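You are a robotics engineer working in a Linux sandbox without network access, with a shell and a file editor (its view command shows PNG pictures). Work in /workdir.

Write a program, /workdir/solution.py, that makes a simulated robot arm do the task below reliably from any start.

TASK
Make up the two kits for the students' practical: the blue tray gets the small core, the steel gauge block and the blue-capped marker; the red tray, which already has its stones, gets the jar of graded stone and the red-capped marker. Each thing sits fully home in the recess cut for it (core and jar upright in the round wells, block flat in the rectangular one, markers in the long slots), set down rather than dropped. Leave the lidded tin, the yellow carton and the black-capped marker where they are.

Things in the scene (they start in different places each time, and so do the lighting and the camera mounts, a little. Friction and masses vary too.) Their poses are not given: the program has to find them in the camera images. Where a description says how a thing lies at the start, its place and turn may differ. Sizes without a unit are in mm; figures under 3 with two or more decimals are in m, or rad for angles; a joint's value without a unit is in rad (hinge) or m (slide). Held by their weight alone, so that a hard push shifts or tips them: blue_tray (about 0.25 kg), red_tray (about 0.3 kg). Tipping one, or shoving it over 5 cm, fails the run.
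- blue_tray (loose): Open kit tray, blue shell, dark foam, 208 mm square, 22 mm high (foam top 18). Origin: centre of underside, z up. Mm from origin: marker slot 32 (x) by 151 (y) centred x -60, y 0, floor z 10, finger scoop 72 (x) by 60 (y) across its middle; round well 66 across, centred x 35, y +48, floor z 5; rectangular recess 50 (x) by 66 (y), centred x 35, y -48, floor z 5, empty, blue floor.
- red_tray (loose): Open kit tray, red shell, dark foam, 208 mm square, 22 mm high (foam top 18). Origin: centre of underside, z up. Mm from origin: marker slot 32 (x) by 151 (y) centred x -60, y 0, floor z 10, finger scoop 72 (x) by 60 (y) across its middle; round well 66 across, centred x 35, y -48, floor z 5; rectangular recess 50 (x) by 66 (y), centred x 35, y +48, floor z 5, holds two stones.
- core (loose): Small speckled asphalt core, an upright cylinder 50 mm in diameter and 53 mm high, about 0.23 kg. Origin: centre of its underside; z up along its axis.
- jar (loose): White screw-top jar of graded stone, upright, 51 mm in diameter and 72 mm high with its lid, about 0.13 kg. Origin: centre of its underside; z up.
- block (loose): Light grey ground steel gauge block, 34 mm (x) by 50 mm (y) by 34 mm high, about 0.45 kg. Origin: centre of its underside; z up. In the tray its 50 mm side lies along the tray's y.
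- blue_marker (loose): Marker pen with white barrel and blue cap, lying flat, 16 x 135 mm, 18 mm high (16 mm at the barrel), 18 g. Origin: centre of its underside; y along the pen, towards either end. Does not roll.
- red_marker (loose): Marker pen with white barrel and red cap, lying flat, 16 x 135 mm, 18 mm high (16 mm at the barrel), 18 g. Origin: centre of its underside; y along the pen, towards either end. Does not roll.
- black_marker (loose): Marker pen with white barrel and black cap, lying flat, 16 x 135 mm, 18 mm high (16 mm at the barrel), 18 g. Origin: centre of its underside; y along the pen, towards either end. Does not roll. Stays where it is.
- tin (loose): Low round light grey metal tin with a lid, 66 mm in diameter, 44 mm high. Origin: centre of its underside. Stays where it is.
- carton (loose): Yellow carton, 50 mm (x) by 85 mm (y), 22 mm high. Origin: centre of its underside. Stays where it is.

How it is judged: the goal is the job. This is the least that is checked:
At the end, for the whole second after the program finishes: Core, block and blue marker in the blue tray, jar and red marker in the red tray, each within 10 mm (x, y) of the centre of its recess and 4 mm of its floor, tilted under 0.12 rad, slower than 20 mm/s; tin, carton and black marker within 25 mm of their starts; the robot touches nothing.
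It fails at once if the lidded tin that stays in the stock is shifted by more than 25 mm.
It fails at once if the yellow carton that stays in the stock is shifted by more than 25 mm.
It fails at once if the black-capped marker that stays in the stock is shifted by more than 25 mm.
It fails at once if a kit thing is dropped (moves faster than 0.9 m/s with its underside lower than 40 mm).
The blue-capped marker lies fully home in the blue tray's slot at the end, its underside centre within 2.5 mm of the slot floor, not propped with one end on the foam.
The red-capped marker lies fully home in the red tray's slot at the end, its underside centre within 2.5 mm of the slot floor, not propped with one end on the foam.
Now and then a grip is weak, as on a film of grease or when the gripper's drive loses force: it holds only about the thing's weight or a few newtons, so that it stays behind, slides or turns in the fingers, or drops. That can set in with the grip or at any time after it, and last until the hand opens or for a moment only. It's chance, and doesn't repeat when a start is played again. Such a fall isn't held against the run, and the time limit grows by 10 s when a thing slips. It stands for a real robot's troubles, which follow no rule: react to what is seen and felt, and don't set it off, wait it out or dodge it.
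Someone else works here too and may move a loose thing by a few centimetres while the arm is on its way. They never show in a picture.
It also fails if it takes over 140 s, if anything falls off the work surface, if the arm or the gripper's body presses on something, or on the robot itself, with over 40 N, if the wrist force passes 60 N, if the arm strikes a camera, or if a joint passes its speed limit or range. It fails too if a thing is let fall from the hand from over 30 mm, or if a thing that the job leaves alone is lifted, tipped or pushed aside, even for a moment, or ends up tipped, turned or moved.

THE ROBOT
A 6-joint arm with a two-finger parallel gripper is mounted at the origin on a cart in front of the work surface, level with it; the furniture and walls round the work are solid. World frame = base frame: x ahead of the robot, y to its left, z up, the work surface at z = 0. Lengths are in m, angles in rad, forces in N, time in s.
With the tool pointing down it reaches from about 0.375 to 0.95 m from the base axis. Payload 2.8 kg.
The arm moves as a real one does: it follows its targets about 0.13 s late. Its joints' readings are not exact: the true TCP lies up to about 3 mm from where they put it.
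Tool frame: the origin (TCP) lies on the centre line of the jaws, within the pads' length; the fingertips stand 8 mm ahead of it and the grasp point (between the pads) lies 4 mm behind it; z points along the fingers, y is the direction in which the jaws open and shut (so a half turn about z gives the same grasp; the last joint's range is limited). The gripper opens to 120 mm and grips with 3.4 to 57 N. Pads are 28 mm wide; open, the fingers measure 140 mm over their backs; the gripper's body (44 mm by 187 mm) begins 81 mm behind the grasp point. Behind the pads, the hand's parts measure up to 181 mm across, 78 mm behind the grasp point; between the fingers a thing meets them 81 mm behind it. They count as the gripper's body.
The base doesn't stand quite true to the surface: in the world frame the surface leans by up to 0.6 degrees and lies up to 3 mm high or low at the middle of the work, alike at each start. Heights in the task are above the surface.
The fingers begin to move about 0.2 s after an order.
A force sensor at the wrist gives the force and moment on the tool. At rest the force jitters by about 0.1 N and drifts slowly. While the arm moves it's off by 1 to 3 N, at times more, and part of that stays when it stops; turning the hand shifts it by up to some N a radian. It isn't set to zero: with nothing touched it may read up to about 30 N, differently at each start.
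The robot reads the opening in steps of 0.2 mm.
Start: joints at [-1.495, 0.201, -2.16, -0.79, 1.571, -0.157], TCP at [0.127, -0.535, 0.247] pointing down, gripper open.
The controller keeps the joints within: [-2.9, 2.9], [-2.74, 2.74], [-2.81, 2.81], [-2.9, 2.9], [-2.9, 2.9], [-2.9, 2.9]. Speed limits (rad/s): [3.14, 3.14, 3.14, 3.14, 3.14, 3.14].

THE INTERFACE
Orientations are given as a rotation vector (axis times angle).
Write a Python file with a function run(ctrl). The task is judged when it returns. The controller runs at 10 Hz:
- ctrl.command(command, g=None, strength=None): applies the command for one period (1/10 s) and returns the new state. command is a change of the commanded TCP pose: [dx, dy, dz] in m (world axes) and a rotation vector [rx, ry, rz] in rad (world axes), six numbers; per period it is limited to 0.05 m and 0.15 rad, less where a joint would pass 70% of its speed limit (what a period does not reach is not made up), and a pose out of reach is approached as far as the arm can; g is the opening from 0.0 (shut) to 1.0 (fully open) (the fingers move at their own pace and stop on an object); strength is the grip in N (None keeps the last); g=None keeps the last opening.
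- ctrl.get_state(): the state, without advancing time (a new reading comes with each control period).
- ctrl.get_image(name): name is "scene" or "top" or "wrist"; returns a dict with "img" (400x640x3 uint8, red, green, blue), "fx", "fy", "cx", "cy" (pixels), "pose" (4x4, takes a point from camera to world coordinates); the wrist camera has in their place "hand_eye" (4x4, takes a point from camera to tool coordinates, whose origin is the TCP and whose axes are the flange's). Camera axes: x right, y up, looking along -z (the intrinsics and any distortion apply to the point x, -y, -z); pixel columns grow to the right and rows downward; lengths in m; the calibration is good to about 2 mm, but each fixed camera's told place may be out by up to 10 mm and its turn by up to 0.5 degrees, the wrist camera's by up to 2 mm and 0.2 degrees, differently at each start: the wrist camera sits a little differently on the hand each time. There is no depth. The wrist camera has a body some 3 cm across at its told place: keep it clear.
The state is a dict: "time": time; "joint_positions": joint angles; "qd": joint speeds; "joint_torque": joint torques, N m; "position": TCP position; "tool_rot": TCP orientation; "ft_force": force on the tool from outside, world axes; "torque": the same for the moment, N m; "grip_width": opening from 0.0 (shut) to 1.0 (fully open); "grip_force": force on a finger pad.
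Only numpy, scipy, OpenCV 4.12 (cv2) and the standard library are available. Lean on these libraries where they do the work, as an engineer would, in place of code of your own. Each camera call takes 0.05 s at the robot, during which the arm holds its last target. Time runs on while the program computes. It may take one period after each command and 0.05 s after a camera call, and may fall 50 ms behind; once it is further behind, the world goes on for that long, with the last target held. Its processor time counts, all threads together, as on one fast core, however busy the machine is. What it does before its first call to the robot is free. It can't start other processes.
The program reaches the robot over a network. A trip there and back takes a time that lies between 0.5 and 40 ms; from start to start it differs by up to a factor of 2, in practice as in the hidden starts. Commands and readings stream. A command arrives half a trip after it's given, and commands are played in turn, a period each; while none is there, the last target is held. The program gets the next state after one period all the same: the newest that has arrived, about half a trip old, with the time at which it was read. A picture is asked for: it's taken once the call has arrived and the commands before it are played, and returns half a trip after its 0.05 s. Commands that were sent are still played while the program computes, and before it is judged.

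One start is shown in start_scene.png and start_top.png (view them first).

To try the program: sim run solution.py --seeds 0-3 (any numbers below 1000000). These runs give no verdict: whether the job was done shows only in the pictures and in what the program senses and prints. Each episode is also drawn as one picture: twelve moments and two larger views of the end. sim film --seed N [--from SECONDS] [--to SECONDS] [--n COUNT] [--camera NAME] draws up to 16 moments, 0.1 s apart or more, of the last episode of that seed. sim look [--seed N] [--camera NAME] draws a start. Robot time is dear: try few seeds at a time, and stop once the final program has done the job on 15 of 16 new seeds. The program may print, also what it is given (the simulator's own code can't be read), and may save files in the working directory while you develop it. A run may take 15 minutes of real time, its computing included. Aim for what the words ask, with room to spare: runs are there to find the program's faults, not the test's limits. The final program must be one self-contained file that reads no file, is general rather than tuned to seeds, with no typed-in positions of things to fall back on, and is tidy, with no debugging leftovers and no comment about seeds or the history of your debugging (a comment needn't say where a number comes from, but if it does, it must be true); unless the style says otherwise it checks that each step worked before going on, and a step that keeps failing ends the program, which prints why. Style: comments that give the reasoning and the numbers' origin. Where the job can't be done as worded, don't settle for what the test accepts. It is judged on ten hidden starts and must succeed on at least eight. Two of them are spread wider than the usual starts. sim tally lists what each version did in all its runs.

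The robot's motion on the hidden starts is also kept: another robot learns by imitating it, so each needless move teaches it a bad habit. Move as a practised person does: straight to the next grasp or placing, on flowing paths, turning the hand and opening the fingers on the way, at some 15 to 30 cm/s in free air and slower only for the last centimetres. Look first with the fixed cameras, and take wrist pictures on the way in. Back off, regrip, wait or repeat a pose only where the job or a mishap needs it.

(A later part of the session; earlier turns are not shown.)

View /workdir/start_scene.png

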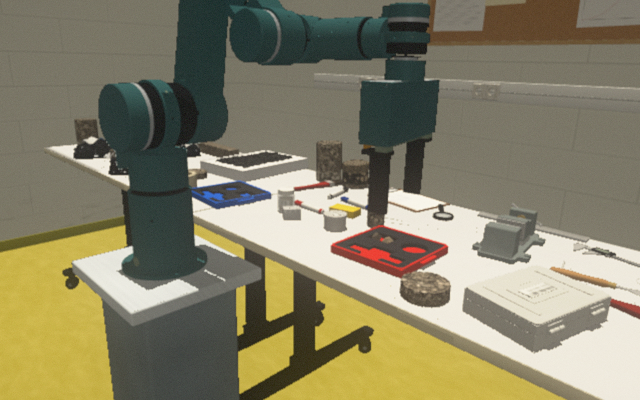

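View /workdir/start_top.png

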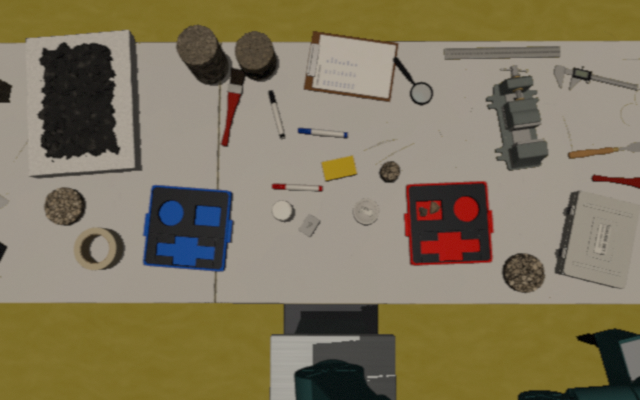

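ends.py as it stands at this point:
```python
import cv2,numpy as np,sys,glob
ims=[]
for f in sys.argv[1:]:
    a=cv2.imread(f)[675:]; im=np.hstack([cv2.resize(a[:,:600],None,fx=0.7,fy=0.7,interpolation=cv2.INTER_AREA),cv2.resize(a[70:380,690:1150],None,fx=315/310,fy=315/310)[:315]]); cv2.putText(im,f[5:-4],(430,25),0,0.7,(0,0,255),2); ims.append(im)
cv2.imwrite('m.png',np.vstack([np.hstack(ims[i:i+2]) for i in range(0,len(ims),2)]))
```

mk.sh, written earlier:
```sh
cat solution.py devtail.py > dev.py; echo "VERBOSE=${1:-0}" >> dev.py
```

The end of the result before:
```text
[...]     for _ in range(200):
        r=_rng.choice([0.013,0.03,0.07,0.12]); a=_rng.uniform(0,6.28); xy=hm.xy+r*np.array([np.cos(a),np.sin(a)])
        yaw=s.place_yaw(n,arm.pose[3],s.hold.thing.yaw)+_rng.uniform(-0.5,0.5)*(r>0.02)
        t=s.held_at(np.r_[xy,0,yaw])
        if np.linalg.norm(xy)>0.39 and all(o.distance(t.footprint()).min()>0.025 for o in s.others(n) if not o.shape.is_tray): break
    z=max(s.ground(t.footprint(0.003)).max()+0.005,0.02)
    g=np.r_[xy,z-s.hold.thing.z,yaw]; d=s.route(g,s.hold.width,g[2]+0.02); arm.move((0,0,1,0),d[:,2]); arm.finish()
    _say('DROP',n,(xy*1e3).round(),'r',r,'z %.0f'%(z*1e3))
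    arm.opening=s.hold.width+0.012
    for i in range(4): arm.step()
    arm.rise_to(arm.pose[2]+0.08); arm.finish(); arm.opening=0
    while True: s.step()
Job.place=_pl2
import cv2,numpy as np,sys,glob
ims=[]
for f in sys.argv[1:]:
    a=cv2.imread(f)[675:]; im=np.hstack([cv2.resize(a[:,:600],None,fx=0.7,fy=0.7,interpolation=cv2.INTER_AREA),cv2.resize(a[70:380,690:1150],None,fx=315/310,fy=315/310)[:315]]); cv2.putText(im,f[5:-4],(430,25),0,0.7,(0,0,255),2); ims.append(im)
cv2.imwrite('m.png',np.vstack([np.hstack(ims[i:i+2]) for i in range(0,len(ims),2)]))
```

```bash
cd /workdir && sh mk.sh 0 && cat > fault2.py <<'E'
_n=[0]; _c=_Rec.command
def _c2(s,cmd,g=None,strength=None):
    cmd=np.array(cmd); _n[0]+=1
    if _n[0]==12: cmd[5]-=np.sign(cmd[5] or 1)*0.10; _say('FAULT yaw')
    if _n[0]==110: cmd[0]-=0.015; _say('FAULT x')
    return _c(s,cmd,g,strength)
_Rec.command=_c2
_cf=Arm.check_following
def _cf2(s):
    a=s.sent; _cf(s)
    if a is not s.sent: _say('CORRECT',((s.sent[0]-a[0])*1e3).round(1),(s.sent[1]*a[1].inv()).as_rotvec().round(3))
Arm.check_following=_cf2
_k=[0]; _lt=Job.look_at_tray
def _lt2(s,*a):
    ok=_lt(s,*a)
    if s.hold.name=='block' and not a and _k[0]<3 and ok: _k[0]+=1; _say('HIDE tray'); return False
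    return ok
Job.look_at_tray=_lt2
E
cat dev.py fault2.py > devf.py && sim run devf.py --seeds 1004
```

```text
seed 1004: ran (37.7 s, 0.92 s of it while the program computed)
  peaks (forces smoothed over 0.04 s; joint_speed as a share of its limit): {'wrist_N': 8.14, 'joint_speed': 0.47}; upsets: ['core was moved 32 mm at 9.2 s']
  printed:
      7.2 s  jar is home
     14.2 s  blue_marker is home
     19.3 s  block: the wrist camera doesn't find the blue_tray
     22.9 s  block is home
     29.2 s  core is home
     35.5 s  red_marker is home
    log 220771212
      1.72 FAULT yaw
      1.92 CORRECT [0. 0. 0.] [-0.     0.    -0.061]
      2.20   locate jar False  d 0.0
      2.50 CORRECT [0. 0. 0.] [-0.    -0.    -0.039]
      2.77   locate jar True [ 405.5 -212.9] yaw 0.000 z 0.0 q 1.48 seen 1.00 d 13.5
      5.24   locate red_tray True [ 611.5 -224.4] yaw 0.026 z 0.0 q 1.98 seen 0.76 d 16.4
      7.22 RELEASE jar dz -0.1 off [ 1.9 -1.7] turn 0.000 outline 0.76 seen 0.84
      8.91   locate blue_marker True [638.9  -1. ] yaw -1.009 z 0.0 q 1.55 seen 1.00 d 14.8
      8.91   locate carton True [536.3 -50.5] yaw 2.046 z 0.0 q 1.26 seen 0.51 d 14.2
     12.50 FAULT x
     13.00 CORRECT [-9.5  0.   0. ] [0. 0. 0.]
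     14.16 RELEASE blue_marker dz 0.1 off [-3.4 -0.1] turn 0.000 outline 0.81 seen 0.92
     16.44 CORRECT [-9.1  0.   0. ] [0. 0. 0.]
     18.80 HIDE tray
     19.33 HIDE tray
     21.26 HIDE tray
     22.87 RELEASE block dz 0.1 off [4.1 0.4] turn 0.006 outline 0.80 seen 0.93
     23.85   locate core False  d 0.0
     24.53   locate core True [467.1  96.9] yaw 0.000 z 0.0 q 1.41 seen 0.94 d 33.9
     29.21 RELEASE core dz 0.1 off [4.1 1.8] turn 0.000 outline 0.68 seen 0.94
     35.48 RELEASE red_marker dz 0.1 off [ 4.3 -2. ] turn 0.000 outline 0.74 seen 0.84
seed 1004 drawn, picture: /workdir/pics/film_33_1004.png
1 run
```

```bash
cd /workdir && sim run solution.py --seeds 2000-2003 && python3 ends.py pics/film_*_200[0-3].png
```

View /workdir/m.png

```text
seed 2000: ran (37.98 s, 0.62 s of it while the program computed)
  peaks (forces smoothed over 0.04 s; joint_speed as a share of its limit): {'wrist_N': 11.78, 'joint_speed': 0.51}; upsets: ['core was moved 18 mm at 2.6 s']
  printed:
      7.7 s  jar is home
     14.6 s  block is home
     20.8 s  blue_marker is home
     24.2 s  core: it slipped out of the fingers
     29.1 s  core is home
     35.7 s  red_marker is home
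seed 2001: ran (34.49 s, 0.62 s of it while the program computed)
  peaks (forces smoothed over 0.04 s; joint_speed as a share of its limit): {'wrist_N': 15.53, 'joint_speed': 0.53}
  printed:
      8.1 s  block is home
     14.8 s  red_marker is home
     20.2 s  core is home
     25.9 s  jar is home
     32.2 s  blue_marker is home
seed 2002: ran (34.38 s, 0.67 s of it while the program computed)
  peaks (forces smoothed over 0.04 s; joint_speed as a share of its limit): {'wrist_N': 9.55, 'joint_speed': 0.44}
  printed:
      7.4 s  jar is home
     13.3 s  red_marker is home
     19.4 s  block is home
     24.9 s  core is home
     32.1 s  blue_marker is home
seed 2003: ran (36.44 s, 1.02 s of it while the program computed)
  peaks (forces smoothed over 0.04 s; joint_speed as a share of its limit): {'wrist_N': 8.26, 'joint_speed': 0.6}
  printed:
      7.4 s  block is home
     13.8 s  jar is home
     19.6 s  red_marker is home
     22.7 s  core: it slipped out of the fingers
     29.0 s  core is home
     34.2 s  blue_marker is home
seed 2000 drawn, picture: /workdir/pics/film_37_2000.png
seed 2001 drawn, picture: /workdir/pics/film_37_2001.png
seed 2002 drawn, picture: /workdir/pics/film_37_2002.png
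seed 2003 drawn, picture: /workdir/pics/film_37_2003.png
4 run
```

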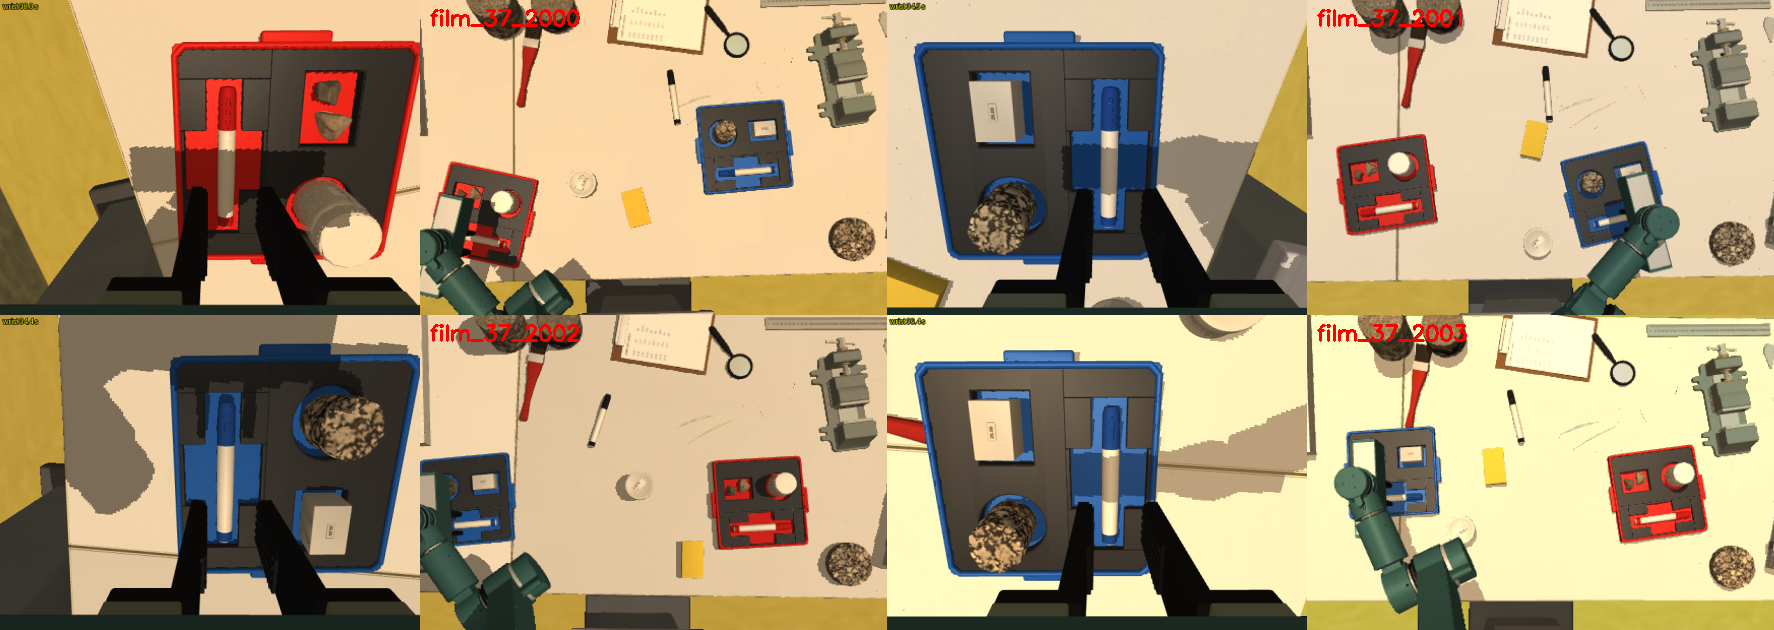

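```bash
cd /workdir && sim film --seed 2000 --from 22.6 --to 26 --n 16 --camera wrist; sim film --seed 2003 --from 21.2 --to 24.4 --n 16 --camera wrist; grep -l "slipped" data/*.txt | head; sim tally | tail -30
```

```text
picture: /workdir/pics/part_2_2000.png
picture: /workdir/pics/part_3_2003.png
versions 1-1: 1 runs
version 2, probe.py: 1 runs, on seeds 1; peak wrist force 2 N, highest fall 0 mm, largest shift of a thing to be left alone 0 mm
version 3, probe.py: 2 runs, on seeds 2-3; peak wrist force 25 N, highest fall 0 mm, largest shift of a thing to be left alone 0 mm
version 4, dev.py: 1 runs, on seeds 1; peak wrist force 61 N, highest fall 0 mm, largest shift of a thing to be left alone 0 mm
version 5, dev.py: 2 runs, on seeds 1-2; peak wrist force 15 N, highest fall 0 mm, largest shift of a thing to be left alone 0 mm
version 6, dev.py: 4 runs, on seeds 3-6; peak wrist force 15 N, highest fall 0 mm, largest shift of a thing to be left alone 0 mm
version 7, dev.py: 4 runs, on seeds 7-10; peak wrist force 13 N, highest fall 0 mm, largest shift of a thing to be left alone 0 mm
version 8, devf.py: 2 runs, on seeds 11-12; peak wrist force 10 N, highest fall 10 mm, largest shift of a thing to be left alone 0 mm
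version 9, dev.py: 4 runs, on seeds 19,55,58,94; peak wrist force 11 N, highest fall 0 mm, largest shift of a thing to be left alone 0 mm
version 10, solution.py: 10 runs, on seeds 1000-1009; peak wrist force 14 N, highest fall 0 mm, largest shift of a thing to be left alone 3 mm
version 11, dev.py: 1 runs, on seeds 1004; peak wrist force 7 N, highest fall 0 mm, largest shift of a thing to be left alone 0 mm
version 12, devf.py: 1 runs, on seeds 1004; peak wrist force 8 N, highest fall 0 mm, largest shift of a thing to be left alone 0 mm
version 13, solution.py as it stands: 4 runs, on seeds 2000-2003; peak wrist force 16 N, highest fall 0 mm, largest shift of a thing to be left alone 0 mm
```

View /workdir/pics/part_2_2000.png

View /workdir/pics/part_3_2003.png

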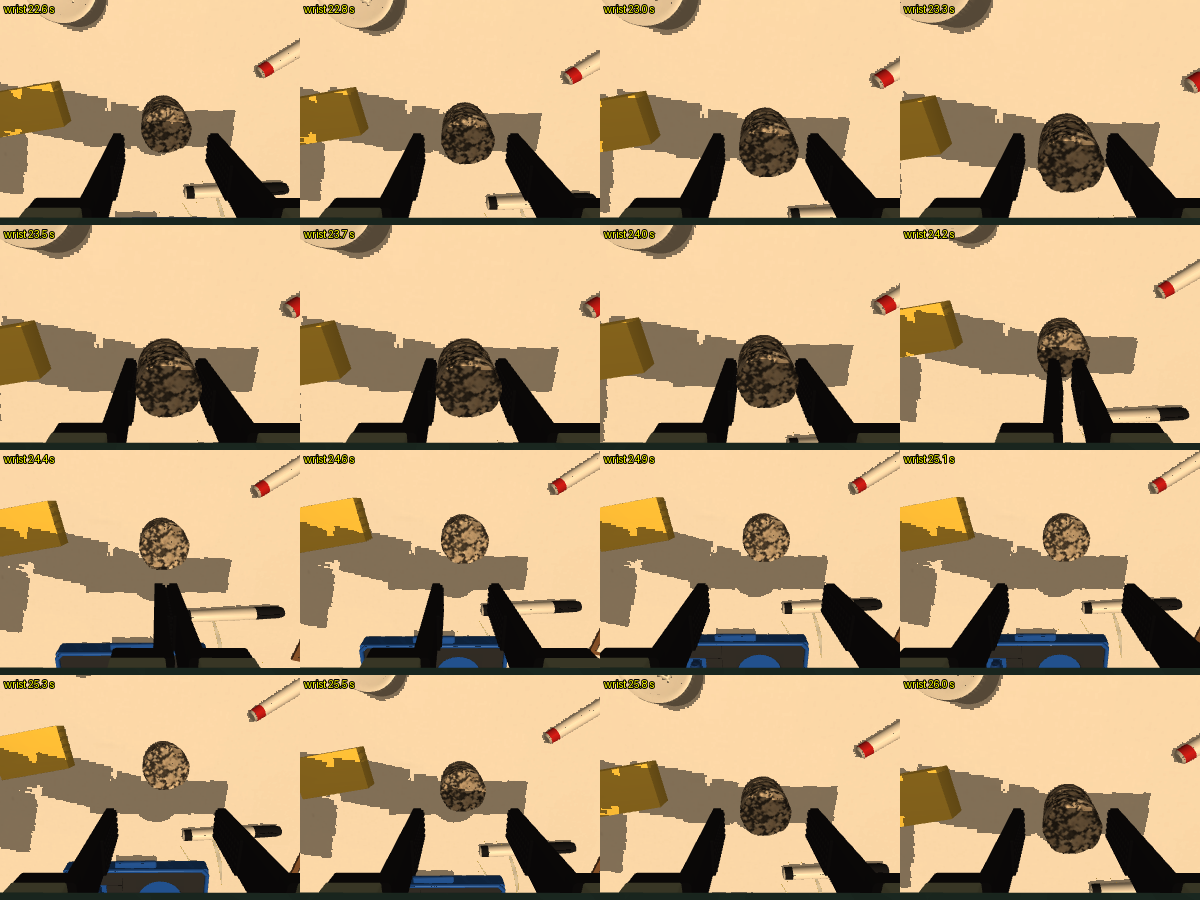

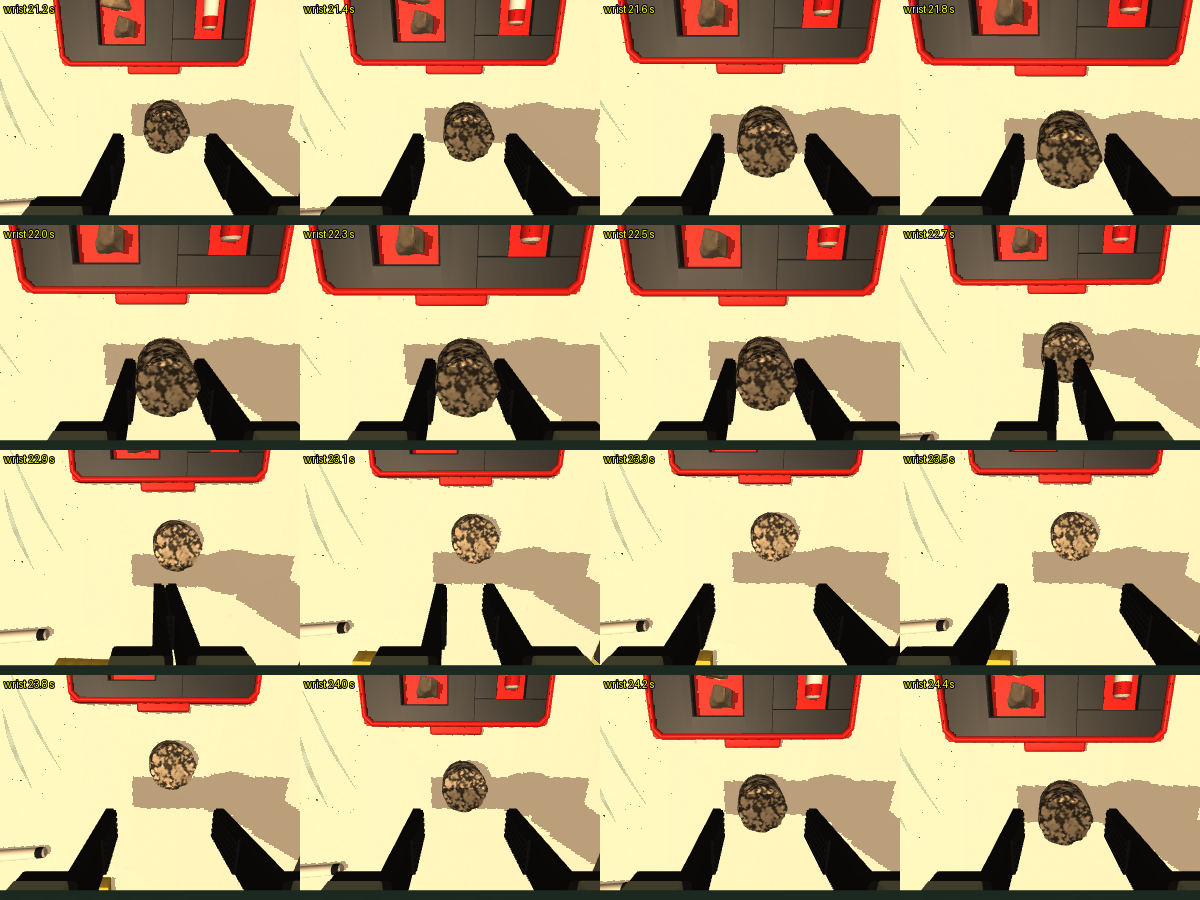

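```bash
cd /workdir && grep -h -A14 "^seed 100[0-9]: ran" /tmp/bash_jobs.*/*/stdout 2>/dev/null | grep -E "^seed 100|peaks|:.*:" | head -60; sim tally --help 2>&1 | head; ls pics | grep _100
```

```text
usage: sim tally [-h] [program]

positional arguments:
  program

options:
  -h, --help  show this help message and exit
film_25_1000.png
film_25_1001.png
film_25_1002.png
film_25_1003.png
film_31_1004.png
film_31_1005.png
film_31_1006.png
film_31_1007.png
film_31_1008.png
film_31_1009.png
film_32_1004.png
film_33_1004.png
part_0_1000.png
part_1_1004.png
```

```bash
cd /workdir && ls -la /tmp/bash_jobs.*/ | tail -5; grep -rl "seed 1005" /tmp/bash_jobs.* 2>/dev/null | head; sim --help; sim film --help; ls -a
```

View /workdir/pics/film_31_1004.png

```text
total 12
drwx------ 3 agent agent 4096 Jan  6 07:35 .
drwxrwxrwt 6 root  root  4096 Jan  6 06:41 ..
drwx------ 2 agent agent 4096 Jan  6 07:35 10f9ee334b02
usage: sim [-h] {run,look,film,tally} ...

positional arguments:
  {run,look,film,tally}

options:
  -h, --help            show this help message and exit
usage: sim film [-h] [--seed SEED] [--from START] [--to STOP] [--n N]
                [--camera CAMERA]

options:
  -h, --help       show this help message and exit
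  --seed SEED
  --from START
  --to STOP
  --n N
  --camera CAMERA
.
..
a0.png
a1.png
bench.py
data
dev.py
devf.py
devtail.py
ends.py
fault.py
fault2.py
gt.pkl
last.pkl
looks
m.png
m0.png
m1.png
mk.sh
pics
pl.py
probe.py
sf.py
show.py
solution.py
start_scene.png
start_top.png
t1.py
t2.py
t3.py
t4.py
t5.py
t6.py
t7.py
tc.py
tg.py
tr.py
tv.py
vis.py
```

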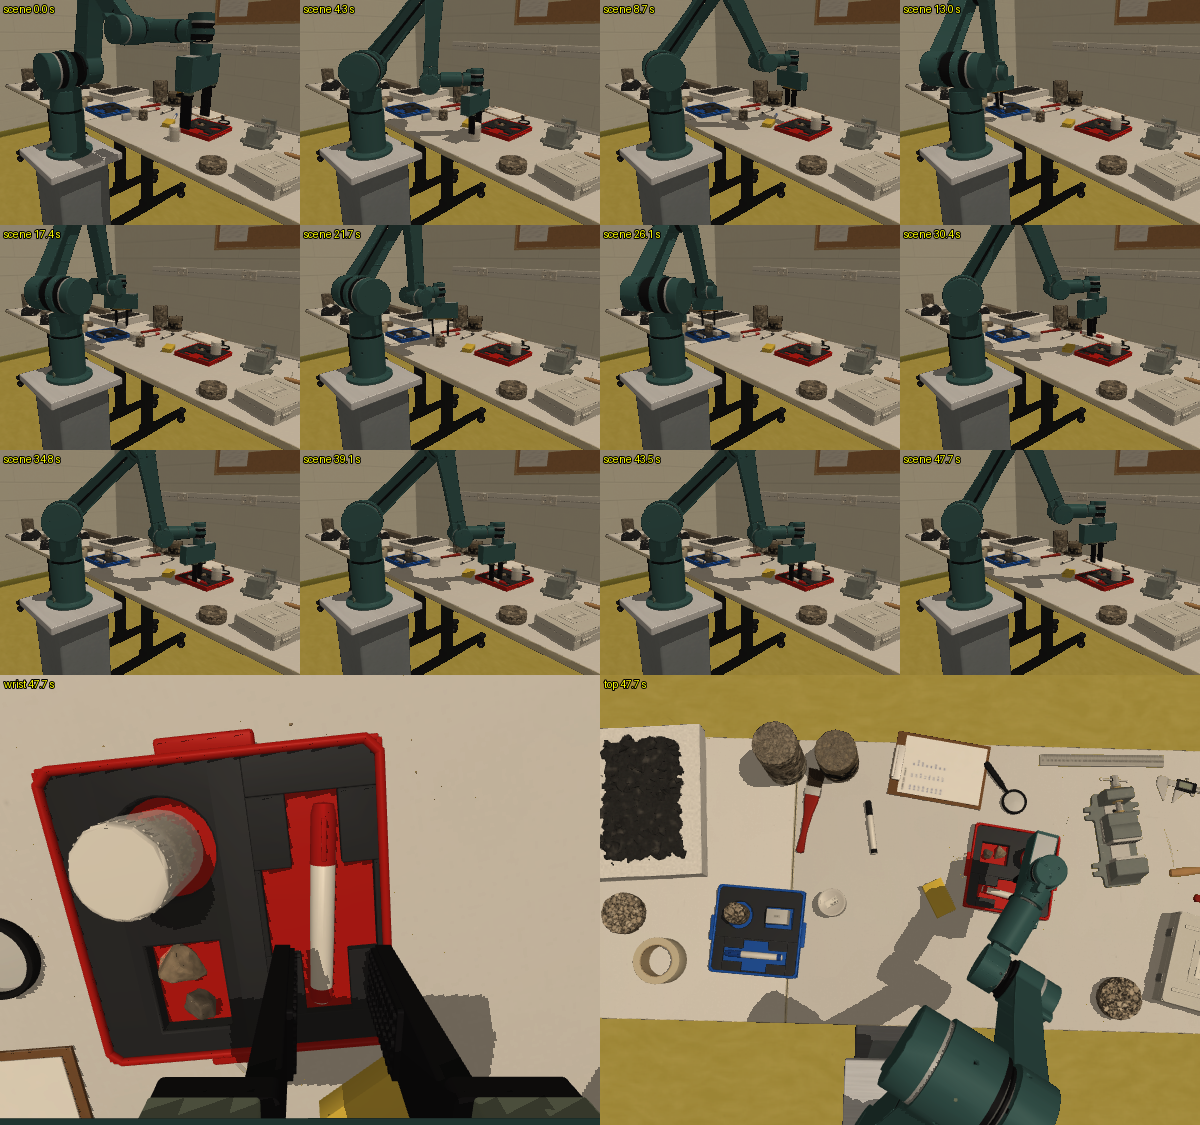

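```bash
cd /workdir && for s in 1000 1001 1002 1003 1004 1005 1006 1007 1008 1009; do sim film --seed $s --from 0 --to 0.1 --n 1 --camera top; done; python3 -c "
import cv2,glob
for f in sorted(glob.glob('pics/part_*_100*.png')): print(f,cv2.imread(f).shape)"
```

```text
picture: /workdir/pics/part_4_1000.png
picture: /workdir/pics/part_5_1001.png
picture: /workdir/pics/part_6_1002.png
picture: /workdir/pics/part_7_1003.png
picture: /workdir/pics/part_8_1004.png
picture: /workdir/pics/part_9_1005.png
picture: /workdir/pics/part_10_1006.png
picture: /workdir/pics/part_11_1007.png
picture: /workdir/pics/part_12_1008.png
picture: /workdir/pics/part_13_1009.png
pics/part_0_1000.png (900, 1200, 3)
pics/part_10_1006.png (450, 1200, 3)
pics/part_11_1007.png (450, 1200, 3)
pics/part_12_1008.png (450, 1200, 3)
pics/part_13_1009.png (450, 1200, 3)
pics/part_1_1004.png (900, 1200, 3)
pics/part_4_1000.png (450, 1200, 3)
pics/part_5_1001.png (450, 1200, 3)
pics/part_6_1002.png (450, 1200, 3)
pics/part_7_1003.png (450, 1200, 3)
pics/part_8_1004.png (450, 1200, 3)
pics/part_9_1005.png (450, 1200, 3)
```

```bash
cd /workdir && python3 -c "
import cv2,glob,numpy as np
o=[]
for s in range(1000,1010):
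    a=cv2.imread([f for f in glob.glob('pics/part_*_%d.png'%s) if cv2.imread(f).shape[0]==450][0])[:,:600]
    b=cv2.imread(sorted(glob.glob('pics/film_*_%d.png'%s))[0])[675:,600:]
    d=cv2.addWeighted(a,0.6,b,-0.6,128)[:330,:560].copy(); d=np.clip((d.astype(int)-128)*2+128,0,255).astype(np.uint8)
    cv2.putText(d,str(s),(5,45),0,0.7,(0,0,255),2); o.append(d)
o+= [o[0]*0]*2
cv2.imwrite('m.png',np.vstack([np.hstack(o[i:i+3]) for i in range(0,12,3)]))"
```

View /workdir/m.png

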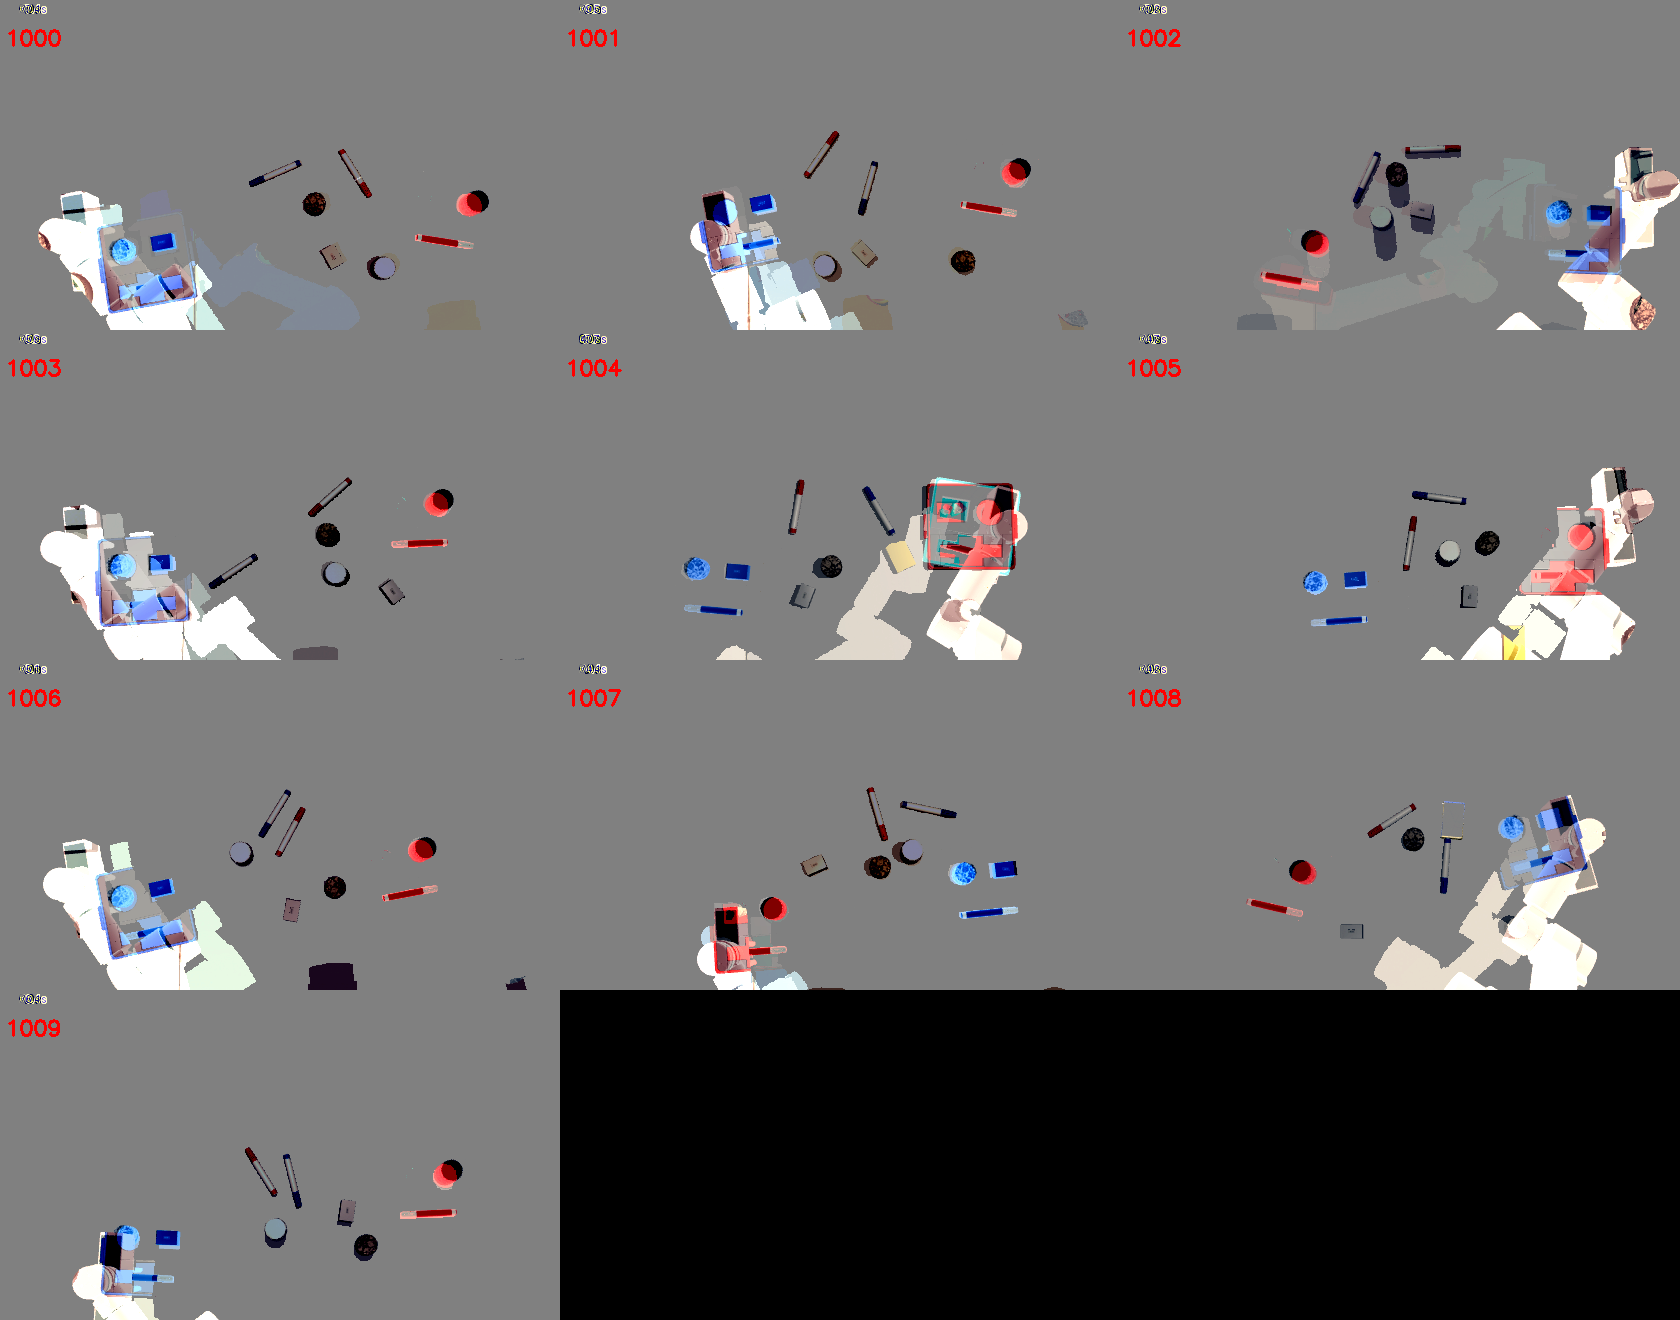

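```bash
cd /workdir && python3 -c "
import cv2,numpy as np
a=cv2.imread('pics/part_12_1008.png')[90:290,230:430];b=cv2.imread('pics/film_31_1008.png')[675:,600:][90:290,230:430]
cv2.imwrite('m.png',cv2.resize(np.hstack([a,b]),None,fx=4,fy=4,interpolation=cv2.INTER_CUBIC))"; sim film --seed 1008 --n 16 --camera wrist
```

View /workdir/m.png

View /workdir/pics/part_14_1008.png

```text
picture: /workdir/pics/part_14_1008.png
```

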